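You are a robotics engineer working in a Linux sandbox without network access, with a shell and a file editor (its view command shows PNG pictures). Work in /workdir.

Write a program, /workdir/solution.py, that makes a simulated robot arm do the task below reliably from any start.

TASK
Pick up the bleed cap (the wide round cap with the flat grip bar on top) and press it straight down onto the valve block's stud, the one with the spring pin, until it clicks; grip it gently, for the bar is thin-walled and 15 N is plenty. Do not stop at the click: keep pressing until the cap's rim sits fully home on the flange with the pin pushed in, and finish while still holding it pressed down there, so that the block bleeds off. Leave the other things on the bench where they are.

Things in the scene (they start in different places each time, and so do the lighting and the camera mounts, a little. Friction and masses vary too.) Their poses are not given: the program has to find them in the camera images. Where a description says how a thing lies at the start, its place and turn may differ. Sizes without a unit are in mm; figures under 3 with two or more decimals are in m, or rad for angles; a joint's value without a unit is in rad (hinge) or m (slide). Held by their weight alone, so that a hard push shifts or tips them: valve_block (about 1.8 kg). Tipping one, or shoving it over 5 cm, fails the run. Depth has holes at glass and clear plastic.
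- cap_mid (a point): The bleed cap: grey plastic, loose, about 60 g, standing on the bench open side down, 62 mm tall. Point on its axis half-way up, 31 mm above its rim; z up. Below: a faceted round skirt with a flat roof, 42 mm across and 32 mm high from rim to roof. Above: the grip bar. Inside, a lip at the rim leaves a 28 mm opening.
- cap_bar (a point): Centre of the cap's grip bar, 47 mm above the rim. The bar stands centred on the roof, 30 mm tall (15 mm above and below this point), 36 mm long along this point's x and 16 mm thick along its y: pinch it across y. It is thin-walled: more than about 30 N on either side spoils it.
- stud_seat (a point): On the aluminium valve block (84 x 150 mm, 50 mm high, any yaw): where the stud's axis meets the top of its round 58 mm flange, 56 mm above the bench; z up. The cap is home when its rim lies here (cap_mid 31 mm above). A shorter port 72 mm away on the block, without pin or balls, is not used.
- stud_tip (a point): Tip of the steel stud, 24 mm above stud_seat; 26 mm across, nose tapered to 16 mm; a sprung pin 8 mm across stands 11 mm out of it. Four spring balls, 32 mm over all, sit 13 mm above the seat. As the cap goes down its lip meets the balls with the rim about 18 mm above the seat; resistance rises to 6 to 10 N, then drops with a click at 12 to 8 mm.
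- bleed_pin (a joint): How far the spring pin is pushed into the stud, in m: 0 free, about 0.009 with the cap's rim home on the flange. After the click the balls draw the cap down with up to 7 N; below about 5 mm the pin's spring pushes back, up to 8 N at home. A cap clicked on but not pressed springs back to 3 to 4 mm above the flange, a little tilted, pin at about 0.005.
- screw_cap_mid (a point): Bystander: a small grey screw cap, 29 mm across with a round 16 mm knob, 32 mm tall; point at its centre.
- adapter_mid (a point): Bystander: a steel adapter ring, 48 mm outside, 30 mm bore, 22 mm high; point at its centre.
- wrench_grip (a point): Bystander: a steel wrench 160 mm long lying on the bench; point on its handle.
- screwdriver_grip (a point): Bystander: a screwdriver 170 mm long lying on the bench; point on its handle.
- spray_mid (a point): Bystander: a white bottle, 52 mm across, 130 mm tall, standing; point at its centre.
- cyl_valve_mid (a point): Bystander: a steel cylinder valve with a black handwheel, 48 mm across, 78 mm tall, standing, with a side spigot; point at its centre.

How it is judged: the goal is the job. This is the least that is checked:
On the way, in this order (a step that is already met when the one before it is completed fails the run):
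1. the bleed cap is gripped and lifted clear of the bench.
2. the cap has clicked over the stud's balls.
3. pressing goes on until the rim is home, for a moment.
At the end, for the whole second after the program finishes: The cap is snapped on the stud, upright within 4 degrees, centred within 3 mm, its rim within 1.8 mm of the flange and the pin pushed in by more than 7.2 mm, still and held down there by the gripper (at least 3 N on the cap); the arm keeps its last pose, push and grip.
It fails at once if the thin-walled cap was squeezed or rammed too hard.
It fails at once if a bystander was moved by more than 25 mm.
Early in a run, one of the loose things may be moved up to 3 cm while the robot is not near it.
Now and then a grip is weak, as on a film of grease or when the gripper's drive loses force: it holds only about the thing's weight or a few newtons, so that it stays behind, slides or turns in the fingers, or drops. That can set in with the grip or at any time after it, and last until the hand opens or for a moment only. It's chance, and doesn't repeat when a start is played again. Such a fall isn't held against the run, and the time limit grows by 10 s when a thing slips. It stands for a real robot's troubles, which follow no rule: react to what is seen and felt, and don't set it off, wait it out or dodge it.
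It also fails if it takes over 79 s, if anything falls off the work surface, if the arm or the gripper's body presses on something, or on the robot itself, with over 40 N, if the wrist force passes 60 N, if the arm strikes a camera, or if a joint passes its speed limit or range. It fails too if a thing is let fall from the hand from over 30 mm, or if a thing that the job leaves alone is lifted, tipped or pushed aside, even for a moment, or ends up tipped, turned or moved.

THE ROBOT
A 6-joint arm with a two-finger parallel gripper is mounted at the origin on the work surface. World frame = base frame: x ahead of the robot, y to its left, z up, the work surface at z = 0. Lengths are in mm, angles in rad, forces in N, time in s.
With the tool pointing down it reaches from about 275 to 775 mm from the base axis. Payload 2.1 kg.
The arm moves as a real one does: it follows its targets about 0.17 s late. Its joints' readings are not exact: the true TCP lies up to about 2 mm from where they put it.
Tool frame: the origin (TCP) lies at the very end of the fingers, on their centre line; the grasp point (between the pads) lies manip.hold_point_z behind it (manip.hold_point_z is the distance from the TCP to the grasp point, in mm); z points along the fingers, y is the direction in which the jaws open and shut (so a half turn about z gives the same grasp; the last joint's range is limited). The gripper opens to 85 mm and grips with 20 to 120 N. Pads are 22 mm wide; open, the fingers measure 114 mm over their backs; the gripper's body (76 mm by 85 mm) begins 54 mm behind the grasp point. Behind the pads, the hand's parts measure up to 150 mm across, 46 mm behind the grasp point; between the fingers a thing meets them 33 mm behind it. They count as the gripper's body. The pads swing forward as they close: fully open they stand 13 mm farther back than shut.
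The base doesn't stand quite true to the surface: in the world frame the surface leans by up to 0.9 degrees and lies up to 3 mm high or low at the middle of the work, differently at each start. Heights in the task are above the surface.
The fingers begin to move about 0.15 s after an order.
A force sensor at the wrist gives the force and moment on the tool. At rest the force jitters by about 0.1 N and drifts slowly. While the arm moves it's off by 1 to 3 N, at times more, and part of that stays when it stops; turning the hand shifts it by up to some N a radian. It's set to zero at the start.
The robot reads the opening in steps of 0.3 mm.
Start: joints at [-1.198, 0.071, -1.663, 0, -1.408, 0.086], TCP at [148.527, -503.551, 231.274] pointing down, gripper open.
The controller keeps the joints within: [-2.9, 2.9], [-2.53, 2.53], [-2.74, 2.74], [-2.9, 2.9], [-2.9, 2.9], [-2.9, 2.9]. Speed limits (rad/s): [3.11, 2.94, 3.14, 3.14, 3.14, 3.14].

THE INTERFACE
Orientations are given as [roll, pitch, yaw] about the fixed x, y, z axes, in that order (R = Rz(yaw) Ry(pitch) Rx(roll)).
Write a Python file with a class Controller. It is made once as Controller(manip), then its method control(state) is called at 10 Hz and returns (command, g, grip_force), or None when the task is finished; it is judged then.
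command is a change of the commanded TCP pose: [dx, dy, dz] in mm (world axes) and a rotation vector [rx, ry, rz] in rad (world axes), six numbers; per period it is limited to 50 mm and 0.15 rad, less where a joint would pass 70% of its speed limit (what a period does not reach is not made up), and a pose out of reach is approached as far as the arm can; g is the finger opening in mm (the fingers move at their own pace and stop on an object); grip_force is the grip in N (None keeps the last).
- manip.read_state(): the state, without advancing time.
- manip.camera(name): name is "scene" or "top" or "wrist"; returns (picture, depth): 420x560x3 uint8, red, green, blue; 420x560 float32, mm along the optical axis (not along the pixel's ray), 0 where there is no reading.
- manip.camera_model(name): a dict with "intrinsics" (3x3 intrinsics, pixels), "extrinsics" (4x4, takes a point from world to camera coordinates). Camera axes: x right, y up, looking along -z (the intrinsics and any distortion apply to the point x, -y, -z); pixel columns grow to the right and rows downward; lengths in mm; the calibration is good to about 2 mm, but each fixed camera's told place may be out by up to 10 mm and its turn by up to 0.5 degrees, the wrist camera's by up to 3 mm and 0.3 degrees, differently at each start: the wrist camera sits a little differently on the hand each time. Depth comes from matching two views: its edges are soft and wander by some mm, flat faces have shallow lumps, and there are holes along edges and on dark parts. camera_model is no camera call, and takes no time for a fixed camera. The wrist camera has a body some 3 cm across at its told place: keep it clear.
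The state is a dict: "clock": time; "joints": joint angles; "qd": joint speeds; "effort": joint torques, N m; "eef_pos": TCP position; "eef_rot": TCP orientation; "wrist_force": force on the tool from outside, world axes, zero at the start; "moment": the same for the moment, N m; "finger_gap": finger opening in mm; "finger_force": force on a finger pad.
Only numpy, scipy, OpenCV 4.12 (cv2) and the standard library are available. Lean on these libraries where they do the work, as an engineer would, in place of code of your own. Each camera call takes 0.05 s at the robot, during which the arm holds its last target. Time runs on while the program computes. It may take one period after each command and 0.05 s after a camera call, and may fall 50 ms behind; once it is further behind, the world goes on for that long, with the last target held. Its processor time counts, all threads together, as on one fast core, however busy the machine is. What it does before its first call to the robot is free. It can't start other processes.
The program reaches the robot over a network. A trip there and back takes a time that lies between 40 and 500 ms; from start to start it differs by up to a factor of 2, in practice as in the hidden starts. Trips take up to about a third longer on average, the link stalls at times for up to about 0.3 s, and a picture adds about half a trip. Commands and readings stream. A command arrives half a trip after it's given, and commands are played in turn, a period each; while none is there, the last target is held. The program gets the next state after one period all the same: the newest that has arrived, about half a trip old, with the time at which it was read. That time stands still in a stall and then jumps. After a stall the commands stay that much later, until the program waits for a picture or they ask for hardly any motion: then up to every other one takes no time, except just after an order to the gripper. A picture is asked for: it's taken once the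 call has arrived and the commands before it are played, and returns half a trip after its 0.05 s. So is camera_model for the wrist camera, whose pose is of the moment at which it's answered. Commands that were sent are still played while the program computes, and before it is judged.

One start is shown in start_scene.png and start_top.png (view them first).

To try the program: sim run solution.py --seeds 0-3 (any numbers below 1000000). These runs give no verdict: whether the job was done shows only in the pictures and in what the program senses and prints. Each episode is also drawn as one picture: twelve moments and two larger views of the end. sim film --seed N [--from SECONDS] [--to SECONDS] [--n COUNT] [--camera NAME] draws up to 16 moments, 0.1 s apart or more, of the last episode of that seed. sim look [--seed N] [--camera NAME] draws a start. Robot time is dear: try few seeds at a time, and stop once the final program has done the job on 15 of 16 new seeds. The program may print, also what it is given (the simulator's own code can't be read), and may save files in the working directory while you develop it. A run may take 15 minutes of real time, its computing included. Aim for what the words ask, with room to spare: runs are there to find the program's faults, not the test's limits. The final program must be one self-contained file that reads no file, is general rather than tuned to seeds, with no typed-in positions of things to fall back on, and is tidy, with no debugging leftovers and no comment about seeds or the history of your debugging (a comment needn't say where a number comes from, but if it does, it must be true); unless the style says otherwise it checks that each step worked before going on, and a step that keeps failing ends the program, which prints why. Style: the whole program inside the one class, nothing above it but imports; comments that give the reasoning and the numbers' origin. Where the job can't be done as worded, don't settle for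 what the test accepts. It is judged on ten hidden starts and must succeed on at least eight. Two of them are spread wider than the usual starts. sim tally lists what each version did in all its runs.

```bash
cd /workdir; ls -la; sim --help; nproc; python3 -V
```

View /workdir/start_scene.png

View /workdir/start_top.png

```text
total 588
drwxr-xr-x  3 agent agent   4096 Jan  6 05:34 .
drwxr-xr-x 23 root  root    4096 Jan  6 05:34 ..
drwxr-xr-x  2 agent agent   4096 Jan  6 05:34 pics
-rw-r--r--  1 agent agent 296978 Jan  1  1970 start_scene.png
-rw-r--r--  1 agent agent 288492 Jan  1  1970 start_top.png
usage: sim [-h] {run,look,film,tally} ...

positional arguments:
  {run,look,film,tally}

options:
  -h, --help            show this help message and exit
4
Python 3.13.15
```

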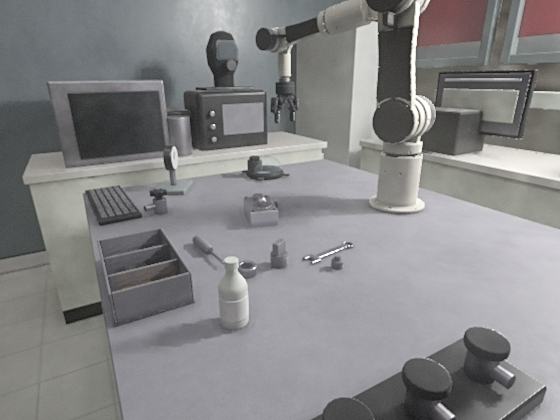

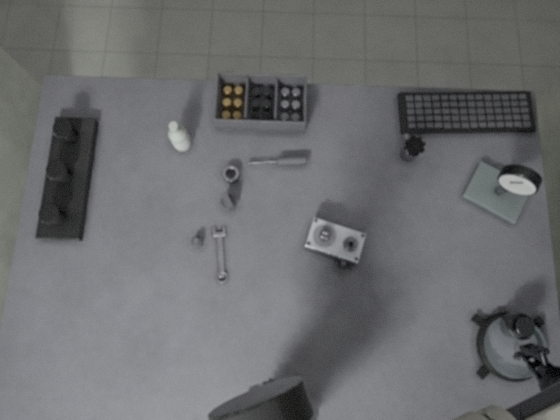

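```bash
cd /workdir; for c in run look film tally; do sim $c --help; done; ls pics
cat > probe.py <<'E'
import numpy as np, pickle, time
class Controller:
    def __init__(s, m):
        s.m=m
        print([a for a in dir(m) if not a.startswith('_')], m.hold_point_z)
        st=m.read_state(); print(st)
        d={}
        for n in ('top','scene','wrist'):
            d[n]=(*m.camera(n), m.camera_model(n)); print(n,d[n][2], m.read_state()['clock'])
        d['st']=st
        pickle.dump(d,open('/workdir/data/start_%d.pkl'%(time.time()*1000),'wb'))
    def control(s, st):
        return None
E
mkdir -p data; sim run probe.py --seeds 0; ls data pics
```

```text
usage: sim run [-h] [--seeds SEEDS] [--film] program

positional arguments:
  program

options:
  -h, --help     show this help message and exit
  --seeds SEEDS
  --film
usage: sim look [-h] [--seed SEED] [--camera CAMERA]

options:
  -h, --help       show this help message and exit
  --seed SEED
  --camera CAMERA
usage: sim film [-h] [--seed SEED] [--from START] [--to STOP] [--n N]
                [--camera CAMERA]

options:
  -h, --help       show this help message and exit
  --seed SEED
  --from START
  --to STOP
  --n N
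  --camera CAMERA
usage: sim tally [-h] [program]

positional arguments:
  program

options:
  -h, --help  show this help message and exit
seed 0: ran (2.01 s)
  peaks (forces smoothed over 0.04 s; joint_speed as a share of its limit): {'wrist_N': 0.03, 'joint_speed': 0.0}
  printed:
    ['Unreachable', 'camera', 'camera_model', 'hold_point_z', 'read_state'] 18.700000000000003
    {'clock': 0.0, 'joints': array([-1.19750389e+00,  7.06275565e-02, -1.66332233e+00,  7.28015827e-05,
           -1.40771119e+00,  8.64849843e-02]), 'qd': array([ 3.60275633e-04, -4.96422738e-04, -3.03524846e-04, -2.77982306e-04,
           -1.51024096e-03,  6.48055652e-05]), 'effort': array([-5.86275268e-02, -2.74685002e+01,  2.40415185e+01, -8.52007519e-01,
            1.77050530e-02,  2.25636161e-02]), 'eef_pos': array([ 148.54156302, -503.52905586,  231.2446393 ]), 'eef_rot': array([-3.14152700e+00,  7.43700767e-05, -1.28400069e+00]), 'wrist_force': array([0., 0., 0.]), 'moment': array([-4.39764178e-05, -6.18762248e-04,  3.74295719e-04]), 'finger_force': 0.0, 'finger_gap': 85.425}
    top {'intrinsics': array([[433.39898976,   0.        , 278.63333865],
           [  0.        , 433.39898976, 208.97965079],
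           [  0.        ,   0.        ,   1.        ]]), 'extrinsics': array([[-2.82339830e-02, -9.99542672e-01, -1.08300186e-02,
             2.67224560e+01],
           [ 9.77704455e-01, -2.98691758e-02,  2.07850500e-01,
            -5.27344227e+02],
           [-2.08078928e-01, -4.72010990e-03,  9.78100649e-01,
            -1.11867825e+03],
           [ 0.00000000e+00,  0.00000000e+00,  0.00000000e+00,
             1.00000000e+00]])} 0.15
    scene {'intrinsics': array([[355.92937425,   0.        , 275.10123416],
           [  0.        , 355.92937425, 211.9430724 ],
           [  0.        ,   0.        ,   1.        ]]), 'extrinsics': array([[-8.88150917e-01,  4.59286270e-01,  1.56227776e-02,
             4.33798667e+02],
           [-1.66977304e-01, -3.54193595e-01,  9.20144270e-01,
             2.28539998e+01],
           [ 4.28143117e-01,  8.14618328e-01,  3.91267749e-01,
            -1.22696278e+03],
           [ 0.00000000e+00,  0.00000000e+00,  0.00000000e+00,
             1.00000000e+00]])} 0.35
    wrist {'intrinsics': array([[471.58669734,   0.        , 278.70451466],
           [  0.        , 471.58669734, 204.15716364],
           [  0.        ,   0.        ,   1.        ]]), 'extrinsics': array([[-9.59417620e-01, -2.81988571e-01,  5.26098097e-04,
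            -2.58386589e+00],
           [ 2.72160196e-01, -9.26463319e-01, -2.59989513e-01,
            -4.71944130e+02],
           [ 7.38014820e-02, -2.49295337e-01,  9.65611297e-01,
            -5.14487673e+02],
           [ 0.00000000e+00,  0.00000000e+00,  0.00000000e+00,
             1.00000000e+00]])} 0.6583
1 run
data:
start_1799213714287.pkl

pics:
```

```bash
cd /workdir; cat > ut.py <<'E'
import numpy as np, pickle, cv2, glob
from scipy.spatial.transform import Rotation as R
np.set_printoptions(precision=3,suppress=True,linewidth=160)
def cloud(depth,mod):
    K=mod['intrinsics'];T=np.linalg.inv(mod['extrinsics'])
    v,u=np.indices(depth.shape)
    p=np.stack([(u-K[0,2])/K[0,0]*depth,-(v-K[1,2])/K[1,1]*depth,-depth],-1)
    return p@T[:3,:3].T+T[:3,3]
def hm(depth,mod,lo=-10,hi=100):
    z=cloud(depth,mod)[...,2]
    c=cv2.applyColorMap(np.clip((z-lo)/(hi-lo)*255,0,255).astype(np.uint8),cv2.COLORMAP_TURBO);c[depth==0]=0
    return c
E
python3 -c "
from ut import *
d=pickle.load(open(glob.glob('data/start*')[0],'rb'))
rows=[]
for n in ('top','scene','wrist'):
    im,de,mo=d[n]; rows.append(np.hstack([im[...,::-1],hm(de,mo)])); print(np.linalg.inv(mo['extrinsics']))
cv2.imwrite('pics/a.png',np.vstack(rows))
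st=d['st'];T=np.eye(4);T[:3,:3]=R.from_euler('xyz',st['eef_rot']).as_matrix();T[:3,3]=st['eef_pos']
print(np.linalg.inv(T)@np.linalg.inv(d['wrist'][2]['extrinsics']))
"; for s in 1 2 3 4 5 6; do sim look --seed $s --camera top; done
```

View /workdir/pics/a.png

```text
[[  -0.028    0.978   -0.208  283.568]
 [  -1.      -0.03    -0.005    5.679]
 [  -0.011    0.208    0.978 1204.078]
 [   0.       0.       0.       1.   ]]
[[ -0.888  -0.167   0.428 914.41 ]
 [  0.459  -0.354   0.815 808.363]
 [  0.016   0.92    0.391 452.265]
 [  0.      0.      0.      1.   ]]
[[  -0.959    0.272    0.074  163.935]
 [  -0.282   -0.926   -0.249 -566.227]
 [   0.001   -0.26     0.966  374.096]
 [   0.       0.       0.       1.   ]]
[[  -0.001    0.966    0.26    64.481]
 [   1.       0.001   -0.       2.962]
 [  -0.001    0.26    -0.966 -142.856]
 [   0.       0.       0.       1.   ]]
picture: /workdir/pics/look_1.png
picture: /workdir/pics/look_2.png
picture: /workdir/pics/look_3.png
picture: /workdir/pics/look_4.png
picture: /workdir/pics/look_5.png
picture: /workdir/pics/look_6.png
```

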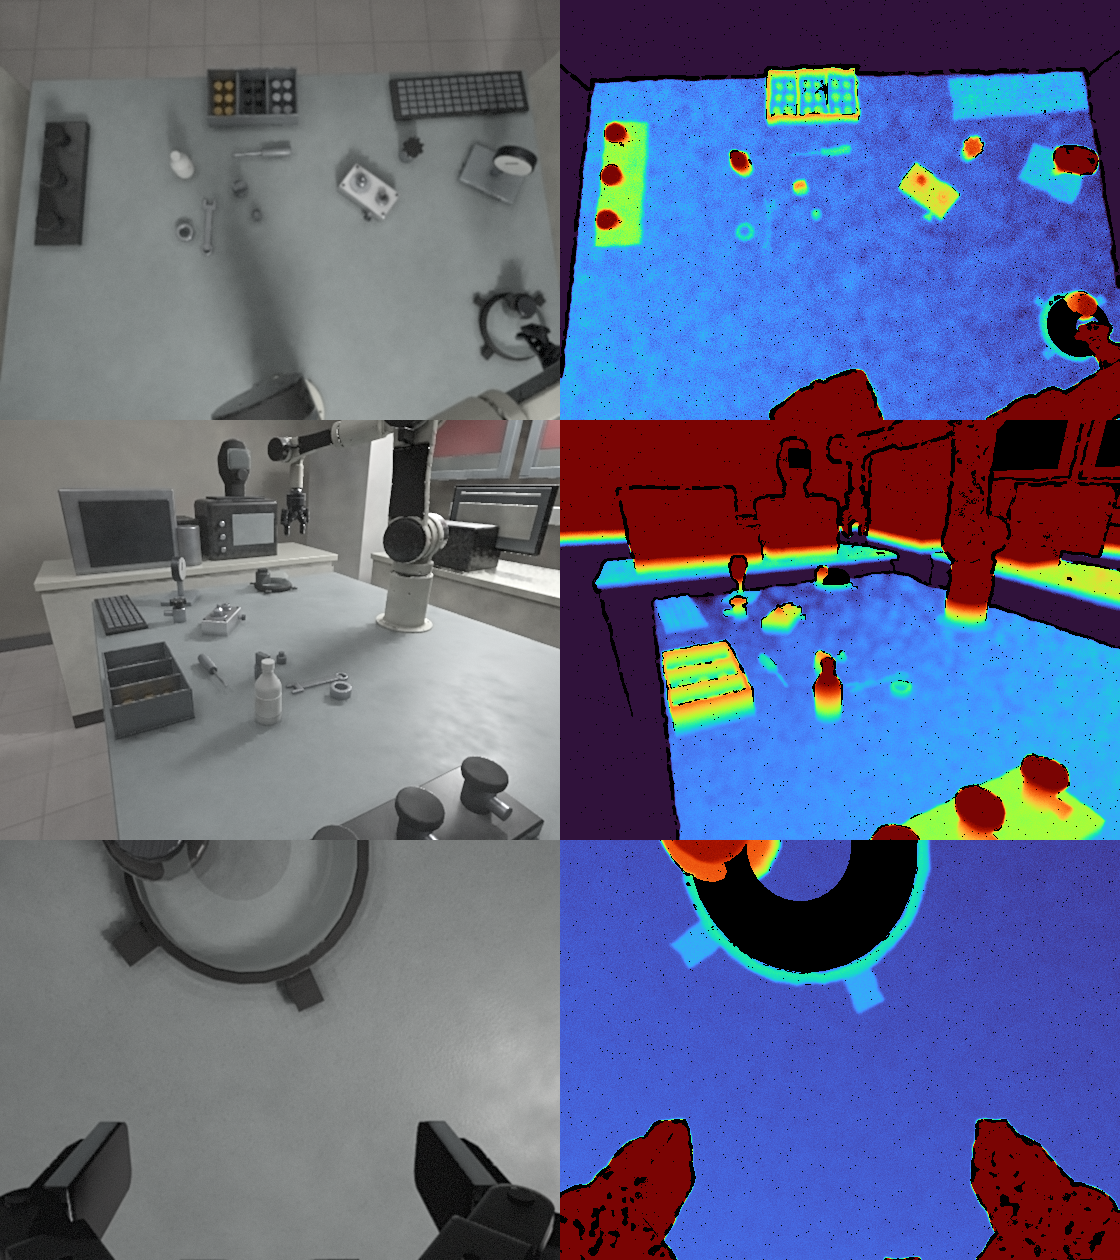

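```bash
cd /workdir; python3 -c "
from ut import *
ims=[cv2.imread('pics/look_%d.png'%i) for i in range(1,7)];print(ims[0].shape)
cv2.imwrite('pics/a.png',np.vstack([np.hstack(ims[:3]),np.hstack(ims[3:])]))"
```

View /workdir/pics/a.png

```text
(420, 560, 3)
```

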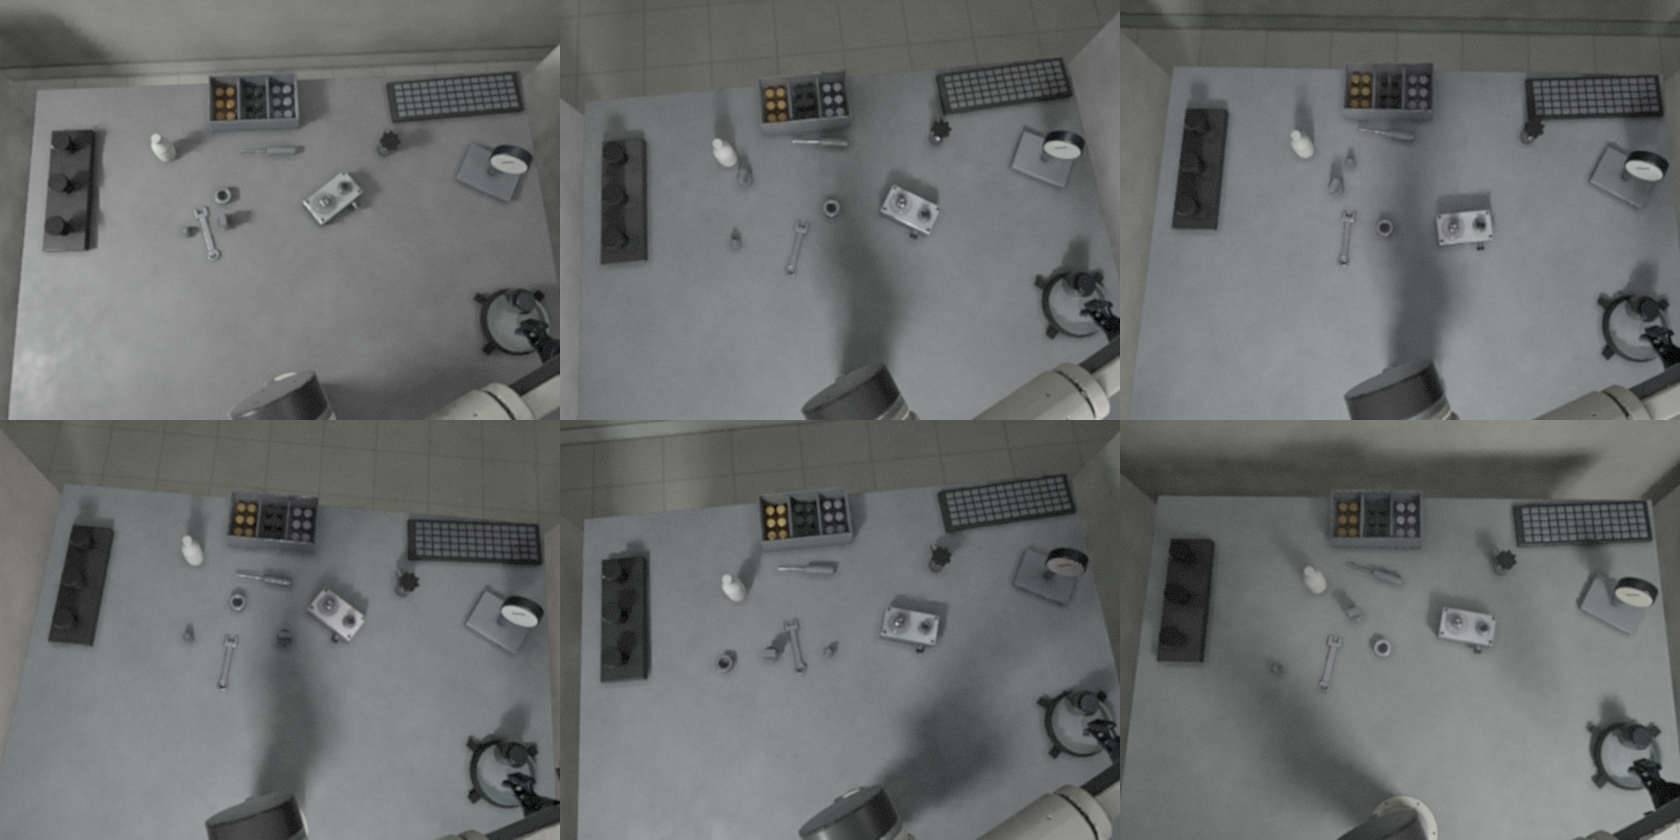

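```bash
cd /workdir; cat > probe.py <<'E'
import numpy as np, pickle, time, cv2
from scipy import ndimage as ni
from scipy.spatial.transform import Rotation as R
np.set_printoptions(precision=2,suppress=True,linewidth=160)
def cloud(depth,mod):
    K=mod['intrinsics'];T=np.linalg.inv(mod['extrinsics'])
    v,u=np.indices(depth.shape)
    p=np.stack([(u-K[0,2])/K[0,0]*depth,-(v-K[1,2])/K[1,1]*depth,-depth],-1)
    return p@T[:3,:3].T+T[:3,3]
class Controller:
    def __init__(s, m):
        s.m=m; s.d=[]; s.log=[]; s.gen=s.run(); s.g=85; s.f=15
    def shot(s,n,tag):
        im,de=s.m.camera(n); mo=s.m.camera_model(n); s.d.append((tag,im,de,mo,s.m.read_state())); return cloud(de,mo),de
    def control(s, st):
        s.st=st
        try: c=next(s.gen)
        except StopIteration:
            pickle.dump((s.d,s.log),open('/workdir/data/p_%d.pkl'%(time.time()*1000),'wb')); return None
        s.log.append((st,s.p.copy(),s.g))
        return c,s.g,s.f
    def wait(s,n):
        for _ in range(n): yield np.zeros(6)
    def move(s,p,yaw,v=250):
        Rt=R.from_euler('xyz',[np.pi,0,yaw]); d=np.array(p)-s.p; rv=(Rt*s.R.inv()).as_rotvec()
        n=int(max(np.linalg.norm(d)/v*15,np.linalg.norm(rv)/0.12*1.5,3)); u=np.linspace(0,1,n+1);u=u*u*(3-2*u)
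        for k in np.diff(u):
            s.p=s.p+d*k; yield np.r_[d*k,rv*k]
        s.R=Rt
        yield from s.wait(8)
        print(s.st['clock'],s.p,s.st['eef_pos']-s.p,s.st['wrist_force'],s.st['joints'])
    def run(s):
        s.p=s.st['eef_pos'].copy(); s.R=R.from_euler('xyz',s.st['eef_rot'])
        P,de=s.shot('top','top'); s.shot('scene','scene')
        ok=(de>0)&(P[...,0]>300)&(P[...,0]<720)&(abs(P[...,1])<400)
        m=ok&(abs(P[...,2])<20);A=np.c_[P[m][:,:2],np.ones(m.sum())];c=np.linalg.lstsq(A,P[m][:,2],rcond=None)[0]
        h=P[...,2]-P[...,:2]@c[:2]-c[2]
        lab,n=ni.label(ok&(h>40))
        cap=blk=None
        for i in range(1,n+1):
            k=lab==i
            if k.sum()<8: continue
            q=P[k]; hh=np.percentile(h[k],95); print(k.sum(),q.mean(0),hh)
            if k.sum()>1000 and hh<80 and q[:,0].mean()<680: blk=q[h[k]>68].mean(0)
            if k.sum()<200 and 50<hh<68 and q[:,0].mean()<680: cap=q.mean(0)
        print(blk,cap)
        yield from s.move([blk[0]-25,blk[1],200],0); s.shot('wrist','b200')
        yield from s.move([blk[0]-35,blk[1],130],0); s.shot('wrist','b130')
        yield from s.move([blk[0],blk[1]-35,130],np.pi/2); s.shot('wrist','b130y')
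        yield from s.move([blk[0],blk[1]+35,130],-np.pi/2+.01); s.shot('wrist','b130-y')
        yield from s.move([blk[0],blk[1],180],0)
        yield from s.move([cap[0]-20,cap[1],180],0); s.shot('wrist','c180')
        s.g=40
        yield from s.move([cap[0]-20,cap[1],145],0); s.shot('wrist','c145'); s.shot('scene','hand40')
        s.g=16
        yield from s.wait(10); s.shot('wrist','c145_16')
E
sim run probe.py --seeds 2; ls data pics
```

```text
seed 2: ran (25.22 s)
  peaks (forces smoothed over 0.04 s; joint_speed as a share of its limit): {'wrist_N': 1.17, 'joint_speed': 0.39}
  printed:
    121 [ 712.72 -294.8    71.3 ] 80.56353488961503
    187 [711.81 317.7   90.2 ] 116.95749748646702
    85 [655.51 274.43  62.36] 61.248015729329154
    1476 [ 512.07 -183.39   56.42] 65.90483922398457
    [ 528.72 -156.87   80.02] [655.51 274.43  62.36]
    4.125 [ 503.72 -156.87  200.  ] [-0.06 -0.14  0.25] [-0.08 -0.3   0.44] [-0.22  0.09 -1.7   0.   -1.35 -0.22]
    5.7167 [ 493.72 -156.87  130.  ] [ 0.13 -0.05  0.39] [-0.33  0.12  0.39] [-0.22  0.13 -1.81  0.   -1.2  -0.22]
    8.8 [ 528.72 -191.87  130.  ] [-0.03 -0.09  0.2 ] [-0.39  0.   -0.22] [-0.27  0.25 -1.67  0.   -1.22 -1.84]
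    13.875 [ 528.72 -121.87  130.  ] [-0.02 -0.03  0.2 ] [-0.22 -0.42 -0.01] [-0.14  0.2  -1.73 -0.   -1.21  1.42]
    16.9583 [ 528.72 -156.87  180.  ] [-0.05 -0.16  0.19] [-0.13  0.33 -0.19] [-0.21  0.18 -1.65 -0.   -1.31 -0.21]
    20.3417 [635.51 274.43 180.  ] [ 0.   -0.21  0.42] [-0.11 -0.36 -0.48] [ 0.47  0.58 -1.14  0.   -1.42  0.47]
    21.8583 [635.51 274.43 145.  ] [-0.03 -0.06 -0.  ] [ 0.2  -0.02  0.31] [ 0.47  0.6  -1.18 -0.   -1.36  0.47]
seed 2 drawn, picture: /workdir/pics/film_2_2.png
1 run
data:
p_1799213806411.pkl
start_1799213714287.pkl

pics:
a.png
film_2_2.png
look_1.png
look_2.png
look_3.png
look_4.png
look_5.png
look_6.png
```

```bash
cd /workdir; python3 -c "
from ut import *
d,log=pickle.load(open(glob.glob('data/p_*')[0],'rb'))
t=[np.hstack([im[...,::-1],hm(de,mo)]) for tag,im,de,mo,st in d[2:]]
cv2.imwrite('pics/a.png',np.vstack([np.hstack(t[0:2]),np.hstack(t[2:4]),np.hstack(t[4:6]),np.hstack(t[6:8])]))
for tag,im,de,mo,st in d[2:]:
  T=np.eye(4);T[:3,:3]=R.from_euler('xyz',st['eef_rot']).as_matrix();T[:3,3]=st['eef_pos']
  print(tag,(np.linalg.inv(T)@np.linalg.inv(mo['extrinsics']))[:3,3],st['finger_gap'])
"
```

View /workdir/pics/a.png

View /workdir/pics/film_2_2.png

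```text
b200 [  64.479    2.967 -142.828] 85.09
b130 [  64.478    2.968 -142.833] 85.09
b130y [  64.476    2.965 -142.826] 85.09
b130-y [  64.48     2.976 -142.821] 85.09
c180 [  64.478    2.972 -142.836] 85.09
c145 [  64.478    2.968 -142.825] 39.865
hand40 [ 295.817 -542.605 -288.452] 39.865
c145_16 [  64.482    2.97  -142.835] 16.080000000000002
```

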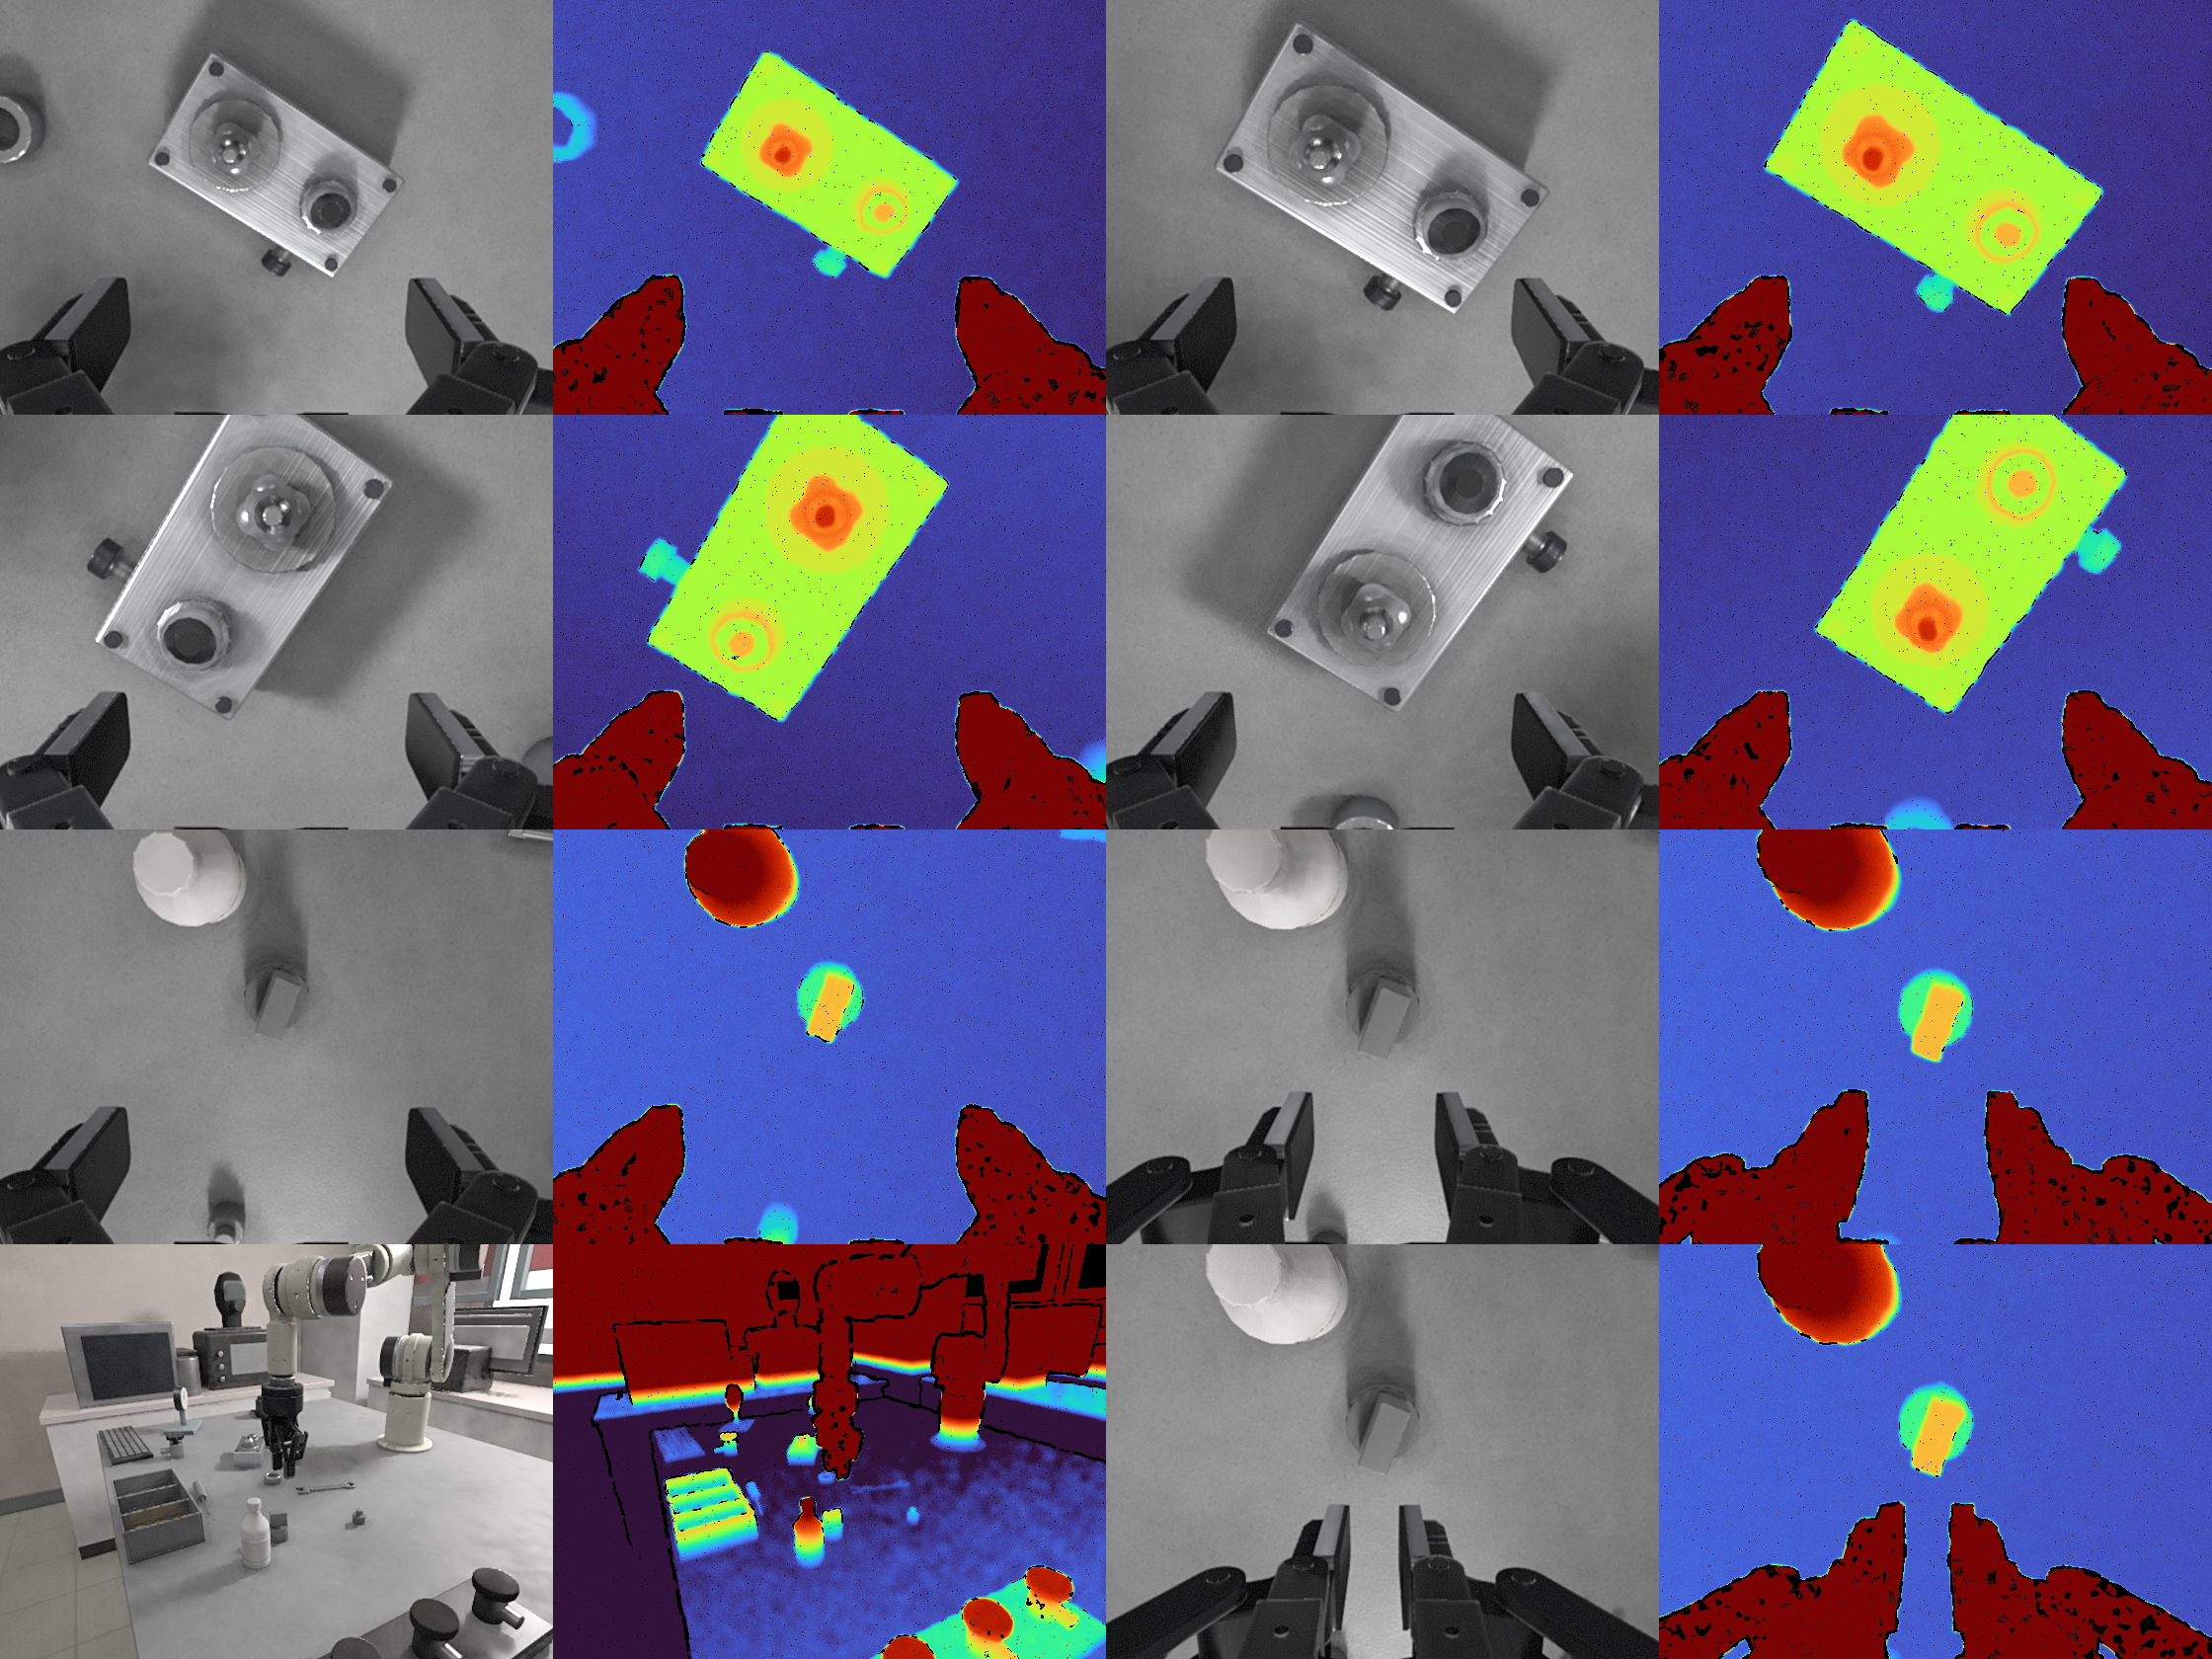

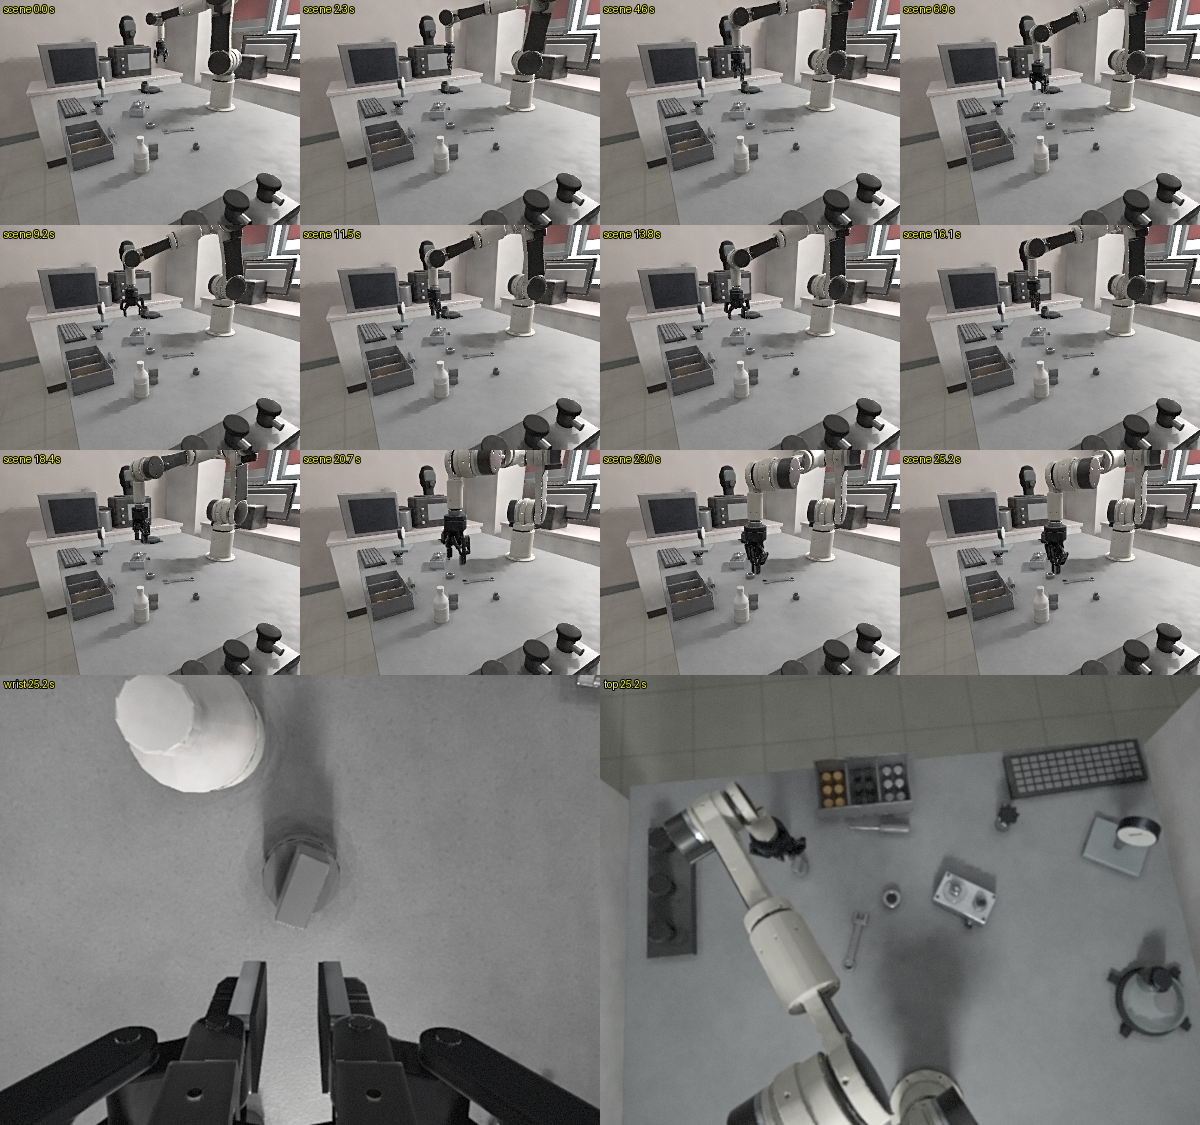

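```bash
cd /workdir; cat > an1.py <<'E'
from ut import *
from scipy import ndimage as ni
d,log=pickle.load(open(glob.glob('data/p_*')[0],'rb'))
def plane(q):
    A=np.c_[q[:,:2],np.ones(len(q))];k=np.ones(len(q),bool)
    for t in (6,3,2,1.5):
        c=np.linalg.lstsq(A[k],q[k,2],rcond=None)[0];r=q[:,2]-A@c;k=abs(r)<t
    return c,r[k].std()
def circ(q):
    A=np.c_[2*q,np.ones(len(q))];k=np.ones(len(q),bool)
    for t in (3,1.5,1):
        c=np.linalg.lstsq(A[k],(q[k]**2).sum(1),rcond=None)[0];r=np.sqrt(c[2]+c[:2]@c[:2]);k=abs(np.linalg.norm(q-c[:2],axis=1)-r)<t
    return c[:2],r,k.mean()
import itertools
for tag,im,de,mo,st in d:
    if tag in('scene','hand40'):continue
    P=cloud(de,mo);ok=de>0
    c,s=plane(P[ok&(abs(P[...,2])<12)]);h=P[...,2]-P[...,:2]@c[:2]-c[2]
    print(tag,'table',np.degrees(c[:2]),c[2]+c[:2]@[520,0],s)
    if tag[0]=='b':
        pin=P[ok&(h>87)&(h<95)&(np.linalg.norm(P[...,:2]-[528,-157],axis=-1)<15)];print('  pin',pin.mean(0))
        r=np.linalg.norm(P[...,:2]-pin.mean(0)[:2],axis=-1)
        print('  top',np.degrees(plane(P[ok&(abs(h-50)<3)])[0][:2]),np.median(h[ok&(abs(h-50)<3)]),'flange',np.median(h[ok&(r>20)&(r<26)]),np.median(P[ok&(r>20)&(r<26)][:,2]),'pin',np.median(h[ok&(r<2.5)]))
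        e=ok&(r>24)&(r<35)&(abs(h-53)<1.);print('  circ',circ(P[e][:,:2]))
        e=ok&(r<17)&(abs(h-77)<1.5);print('  nose',circ(P[e][:,:2]))
        print([round(float(np.median(h[ok&(abs(r-k)<.5)])),1) for k in range(1,33)])
    if tag[0]=='c':
        r=np.linalg.norm(P[...,:2]-[655,274],axis=-1)
        q=P[ok&(r<35)&(abs(h-62)<3)];print('  bar',q.mean(0),cv2.minAreaRect(q[:,:2].astype('f4')),np.median(h[ok&(r<35)&(abs(h-62)<3)]),np.median(h[ok&(r<35)&(abs(h-32)<3)]))
        w,v=np.linalg.eigh(np.cov(q[:,:2].T));print('  ',np.sqrt(12*w),np.degrees(np.arctan(v[1,1]/v[0,1])))
        T=np.eye(4);T[:3,:3]=R.from_euler('xyz',st['eef_rot']).as_matrix();T[:3,3]=st['eef_pos']
        Q=(P-T[:3,3])@T[:3,:3]
        for z in range(0,-70,-5):
          k=ok&(abs(Q[...,2]-z)<2.5)&(abs(Q[...,0])<40)
          if k.sum()>20 and tag!='c180':
            q=Q[k];L=q[q[:,1]<0];Rr=q[q[:,1]>0]
            if len(L) and len(Rr): print('    ',z,np.percentile(L[:,1],[2,98]),np.percentile(Rr[:,1],[2,98]),np.percentile(q[:,0],[2,50,98]))
E
python3 an1.py
```

```text
top table [0.293 0.6  ] 5.137888709784957 0.8450769117313728
b200 table [0.025 0.555] -2.0796491972829094 0.6636853744249045
  pin [nan nan nan]
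  top [-0.015  0.559] 50.09621236081119 flange nan nan pin nan
  circ (array([0., 0.]), np.float64(0.0), np.float64(nan))
  nose (array([0., 0.]), np.float64(0.0), np.float64(nan))
[nan, nan, nan, nan, nan, nan, nan, nan, nan, nan, nan, nan, nan, nan, nan, nan, nan, nan, nan, nan, nan, nan, nan, nan, nan, nan, nan, nan, nan, nan, nan, nan]
b130 table [0.023 0.55 ] -2.0291762596184615 0.6306988864024485
  pin [nan nan nan]
  top [-0.013  0.57 ] 50.10896840346612 flange nan nan pin nan
  circ (array([0., 0.]), np.float64(0.0), np.float64(nan))
  nose (array([0., 0.]), np.float64(0.0), np.float64(nan))
[nan, nan, nan, nan, nan, nan, nan, nan, nan, nan, nan, nan, nan, nan, nan, nan, nan, nan, nan, nan, nan, nan, nan, nan, nan, nan, nan, nan, nan, nan, nan, nan]
b130y table [0.233 0.67 ] -1.5499927731676966 0.628800455283658
  pin [nan nan nan]
  top [0.229 0.666] 50.10652406047066 flange nan nan pin nan
  circ (array([0., 0.]), np.float64(0.0), np.float64(nan))
  nose (array([0., 0.]), np.float64(0.0), np.float64(nan))
[nan, nan, nan, nan, nan, nan, nan, nan, nan, nan, nan, nan, nan, nan, nan, nan, nan, nan, nan, nan, nan, nan, nan, nan, nan, nan, nan, nan, nan, nan, nan, nan]
b130-y table [-0.101  0.748] -1.50737995971786 0.6320481506600799
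  pin [nan nan nan]
  top [-0.101  0.765] 50.09747246997624 flange nan nan pin nan
  circ (array([0., 0.]), np.float64(0.0), np.float64(nan))
  nose (array([0., 0.]), np.float64(0.0), np.float64(nan))
[nan, nan, nan, nan, nan, nan, nan, nan, nan, nan, nan, nan, nan, nan, nan, nan, nan, nan, nan, nan, nan, nan, nan, nan, nan, nan, nan, nan, nan, nan, nan, nan]
c180 table [-0.036  0.471] -1.0359444546386525 0.6481943889204417
  bar [643.753 270.255  62.985] ((642.8671875, 270.37225341796875), (15.519947052001953, 36.10798263549805), 69.6971206665039) 61.97721826766142 31.969529020582687
   [14.581 34.869] -20.649437770955718
c145 table [-0.035  0.478] -0.9270125972523613 0.6375742761245529
  bar [643.985 270.353  63.113] ((643.0755615234375, 270.5562744140625), (15.568788528442383, 36.006263732910156), 69.41754150390625) 61.939885127897 31.93694007880508
   [14.501 34.863] -20.350498681678925
     0 [-49.846 -20.083] [20.885 89.168] [-35.168  -3.142   5.546]
     -5 [-52.746 -19.699] [20.506 92.307] [-33.598  -0.534   7.312]
     -10 [-46.737 -19.543] [20.331 37.026] [-22.075   3.152   7.955]
     -15 [-38.635 -19.464] [20.352 38.122] [-17.374   3.67    7.935]
     -20 [-35.284 -19.411] [20.402 47.386] [-17.632   3.68    8.073]
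     -25 [-47.324 -19.356] [20.482 41.981] [-14.167   3.727   8.064]
     -30 [-57.276 -19.352] [20.477 50.139] [-16.182   3.964   7.913]
     -35 [-56.552 -19.34 ] [20.396 61.897] [-15.668   5.208   7.946]
     -40 [-46.083 -19.562] [20.461 54.464] [-12.312   3.053   8.295]
     -45 [-50.708 -20.68 ] [20.324 56.221] [-6.33   7.966 10.259]
     -50 [-52.631 -20.162] [20.663 54.161] [-0.728  8.364 10.241]
     -55 [-50.989 -19.862] [21.475 51.886] [-6.741  3.698  9.915]
     -60 [-51.956 -19.672] [19.583 54.249] [-5.167  6.663  9.875]
     -65 [-50.178 -16.155] [16.433 55.209] [ 1.673  8.488 13.515]
c145_16 table [-0.044  0.481] -0.9639526163081207 0.6360436651308351
  bar [644.324 270.238  63.039] ((643.1091918945312, 270.0257263183594), (16.384397506713867, 36.025123596191406), 70.8598403930664) 61.88874459229974 31.901543965572543
   [14.851 34.919] -20.36590881816889
     0 [-43.31   -7.598] [ 8.631 42.372] [-33.729  -0.452   5.847]
     -5 [-31.033  -7.353] [ 8.517 46.664] [-19.492   5.392   7.615]
     -10 [-38.778  -7.098] [ 8.341 29.358] [-24.231   4.246   7.83 ]
     -15 [-39.739  -7.026] [ 8.165 29.823] [-20.658   4.017   7.964]
     -20 [-39.871  -7.172] [ 8.21  30.359] [-16.456   4.551   7.982]
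     -25 [-41.835  -7.514] [ 8.29  41.933] [-20.604   4.461   7.856]
     -30 [-54.039  -7.469] [ 8.259 41.115] [-23.481   5.955   7.92 ]
     -35 [-41.688  -7.522] [ 8.396 33.829] [-15.136   4.654   8.03 ]
     -40 [-45.903  -8.288] [ 9.069 45.642] [-14.904   3.547   9.482]
     -45 [-43.789  -9.208] [ 9.88 42.49] [-11.135   8.059  10.319]
     -50 [-41.11   -9.361] [10.018 41.567] [-9.56   8.353 10.286]
     -55 [-41.757  -9.486] [10.394 41.875] [-6.955  3.715  9.421]
     -60 [-46.066  -8.854] [ 9.87  49.025] [-1.981  8.381 10.67 ]
     -65 [-48.016  -8.509] [ 9.399 50.559] [ 2.543  8.682 13.64 ]
/workdir/an1.py:21: RuntimeWarning: Mean of empty slice.
  pin=P[ok&(h>87)&(h<95)&(np.linalg.norm(P[...,:2]-[528,-157],axis=-1)<15)];print('  pin',pin.mean(0))
numpy/_core/_methods.py:136: RuntimeWarning: invalid value encountered in divide
  ret = um.true_divide(
/workdir/an1.py:22: RuntimeWarning: Mean of empty slice.
  r=np.linalg.norm(P[...,:2]-pin.mean(0)[:2],axis=-1)
numpy/_core/fromnumeric.py:3860: RuntimeWarning: Mean of empty slice.
  return _methods._mean(a, axis=axis, dtype=dtype,
numpy/_core/_methods.py:144: RuntimeWarning: invalid value encountered in scalar divide
  ret = ret.dtype.type(ret / rcount)
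/workdir/an1.py:13: RuntimeWarning: Mean of empty slice.
  return c[:2],r,k.mean()
```

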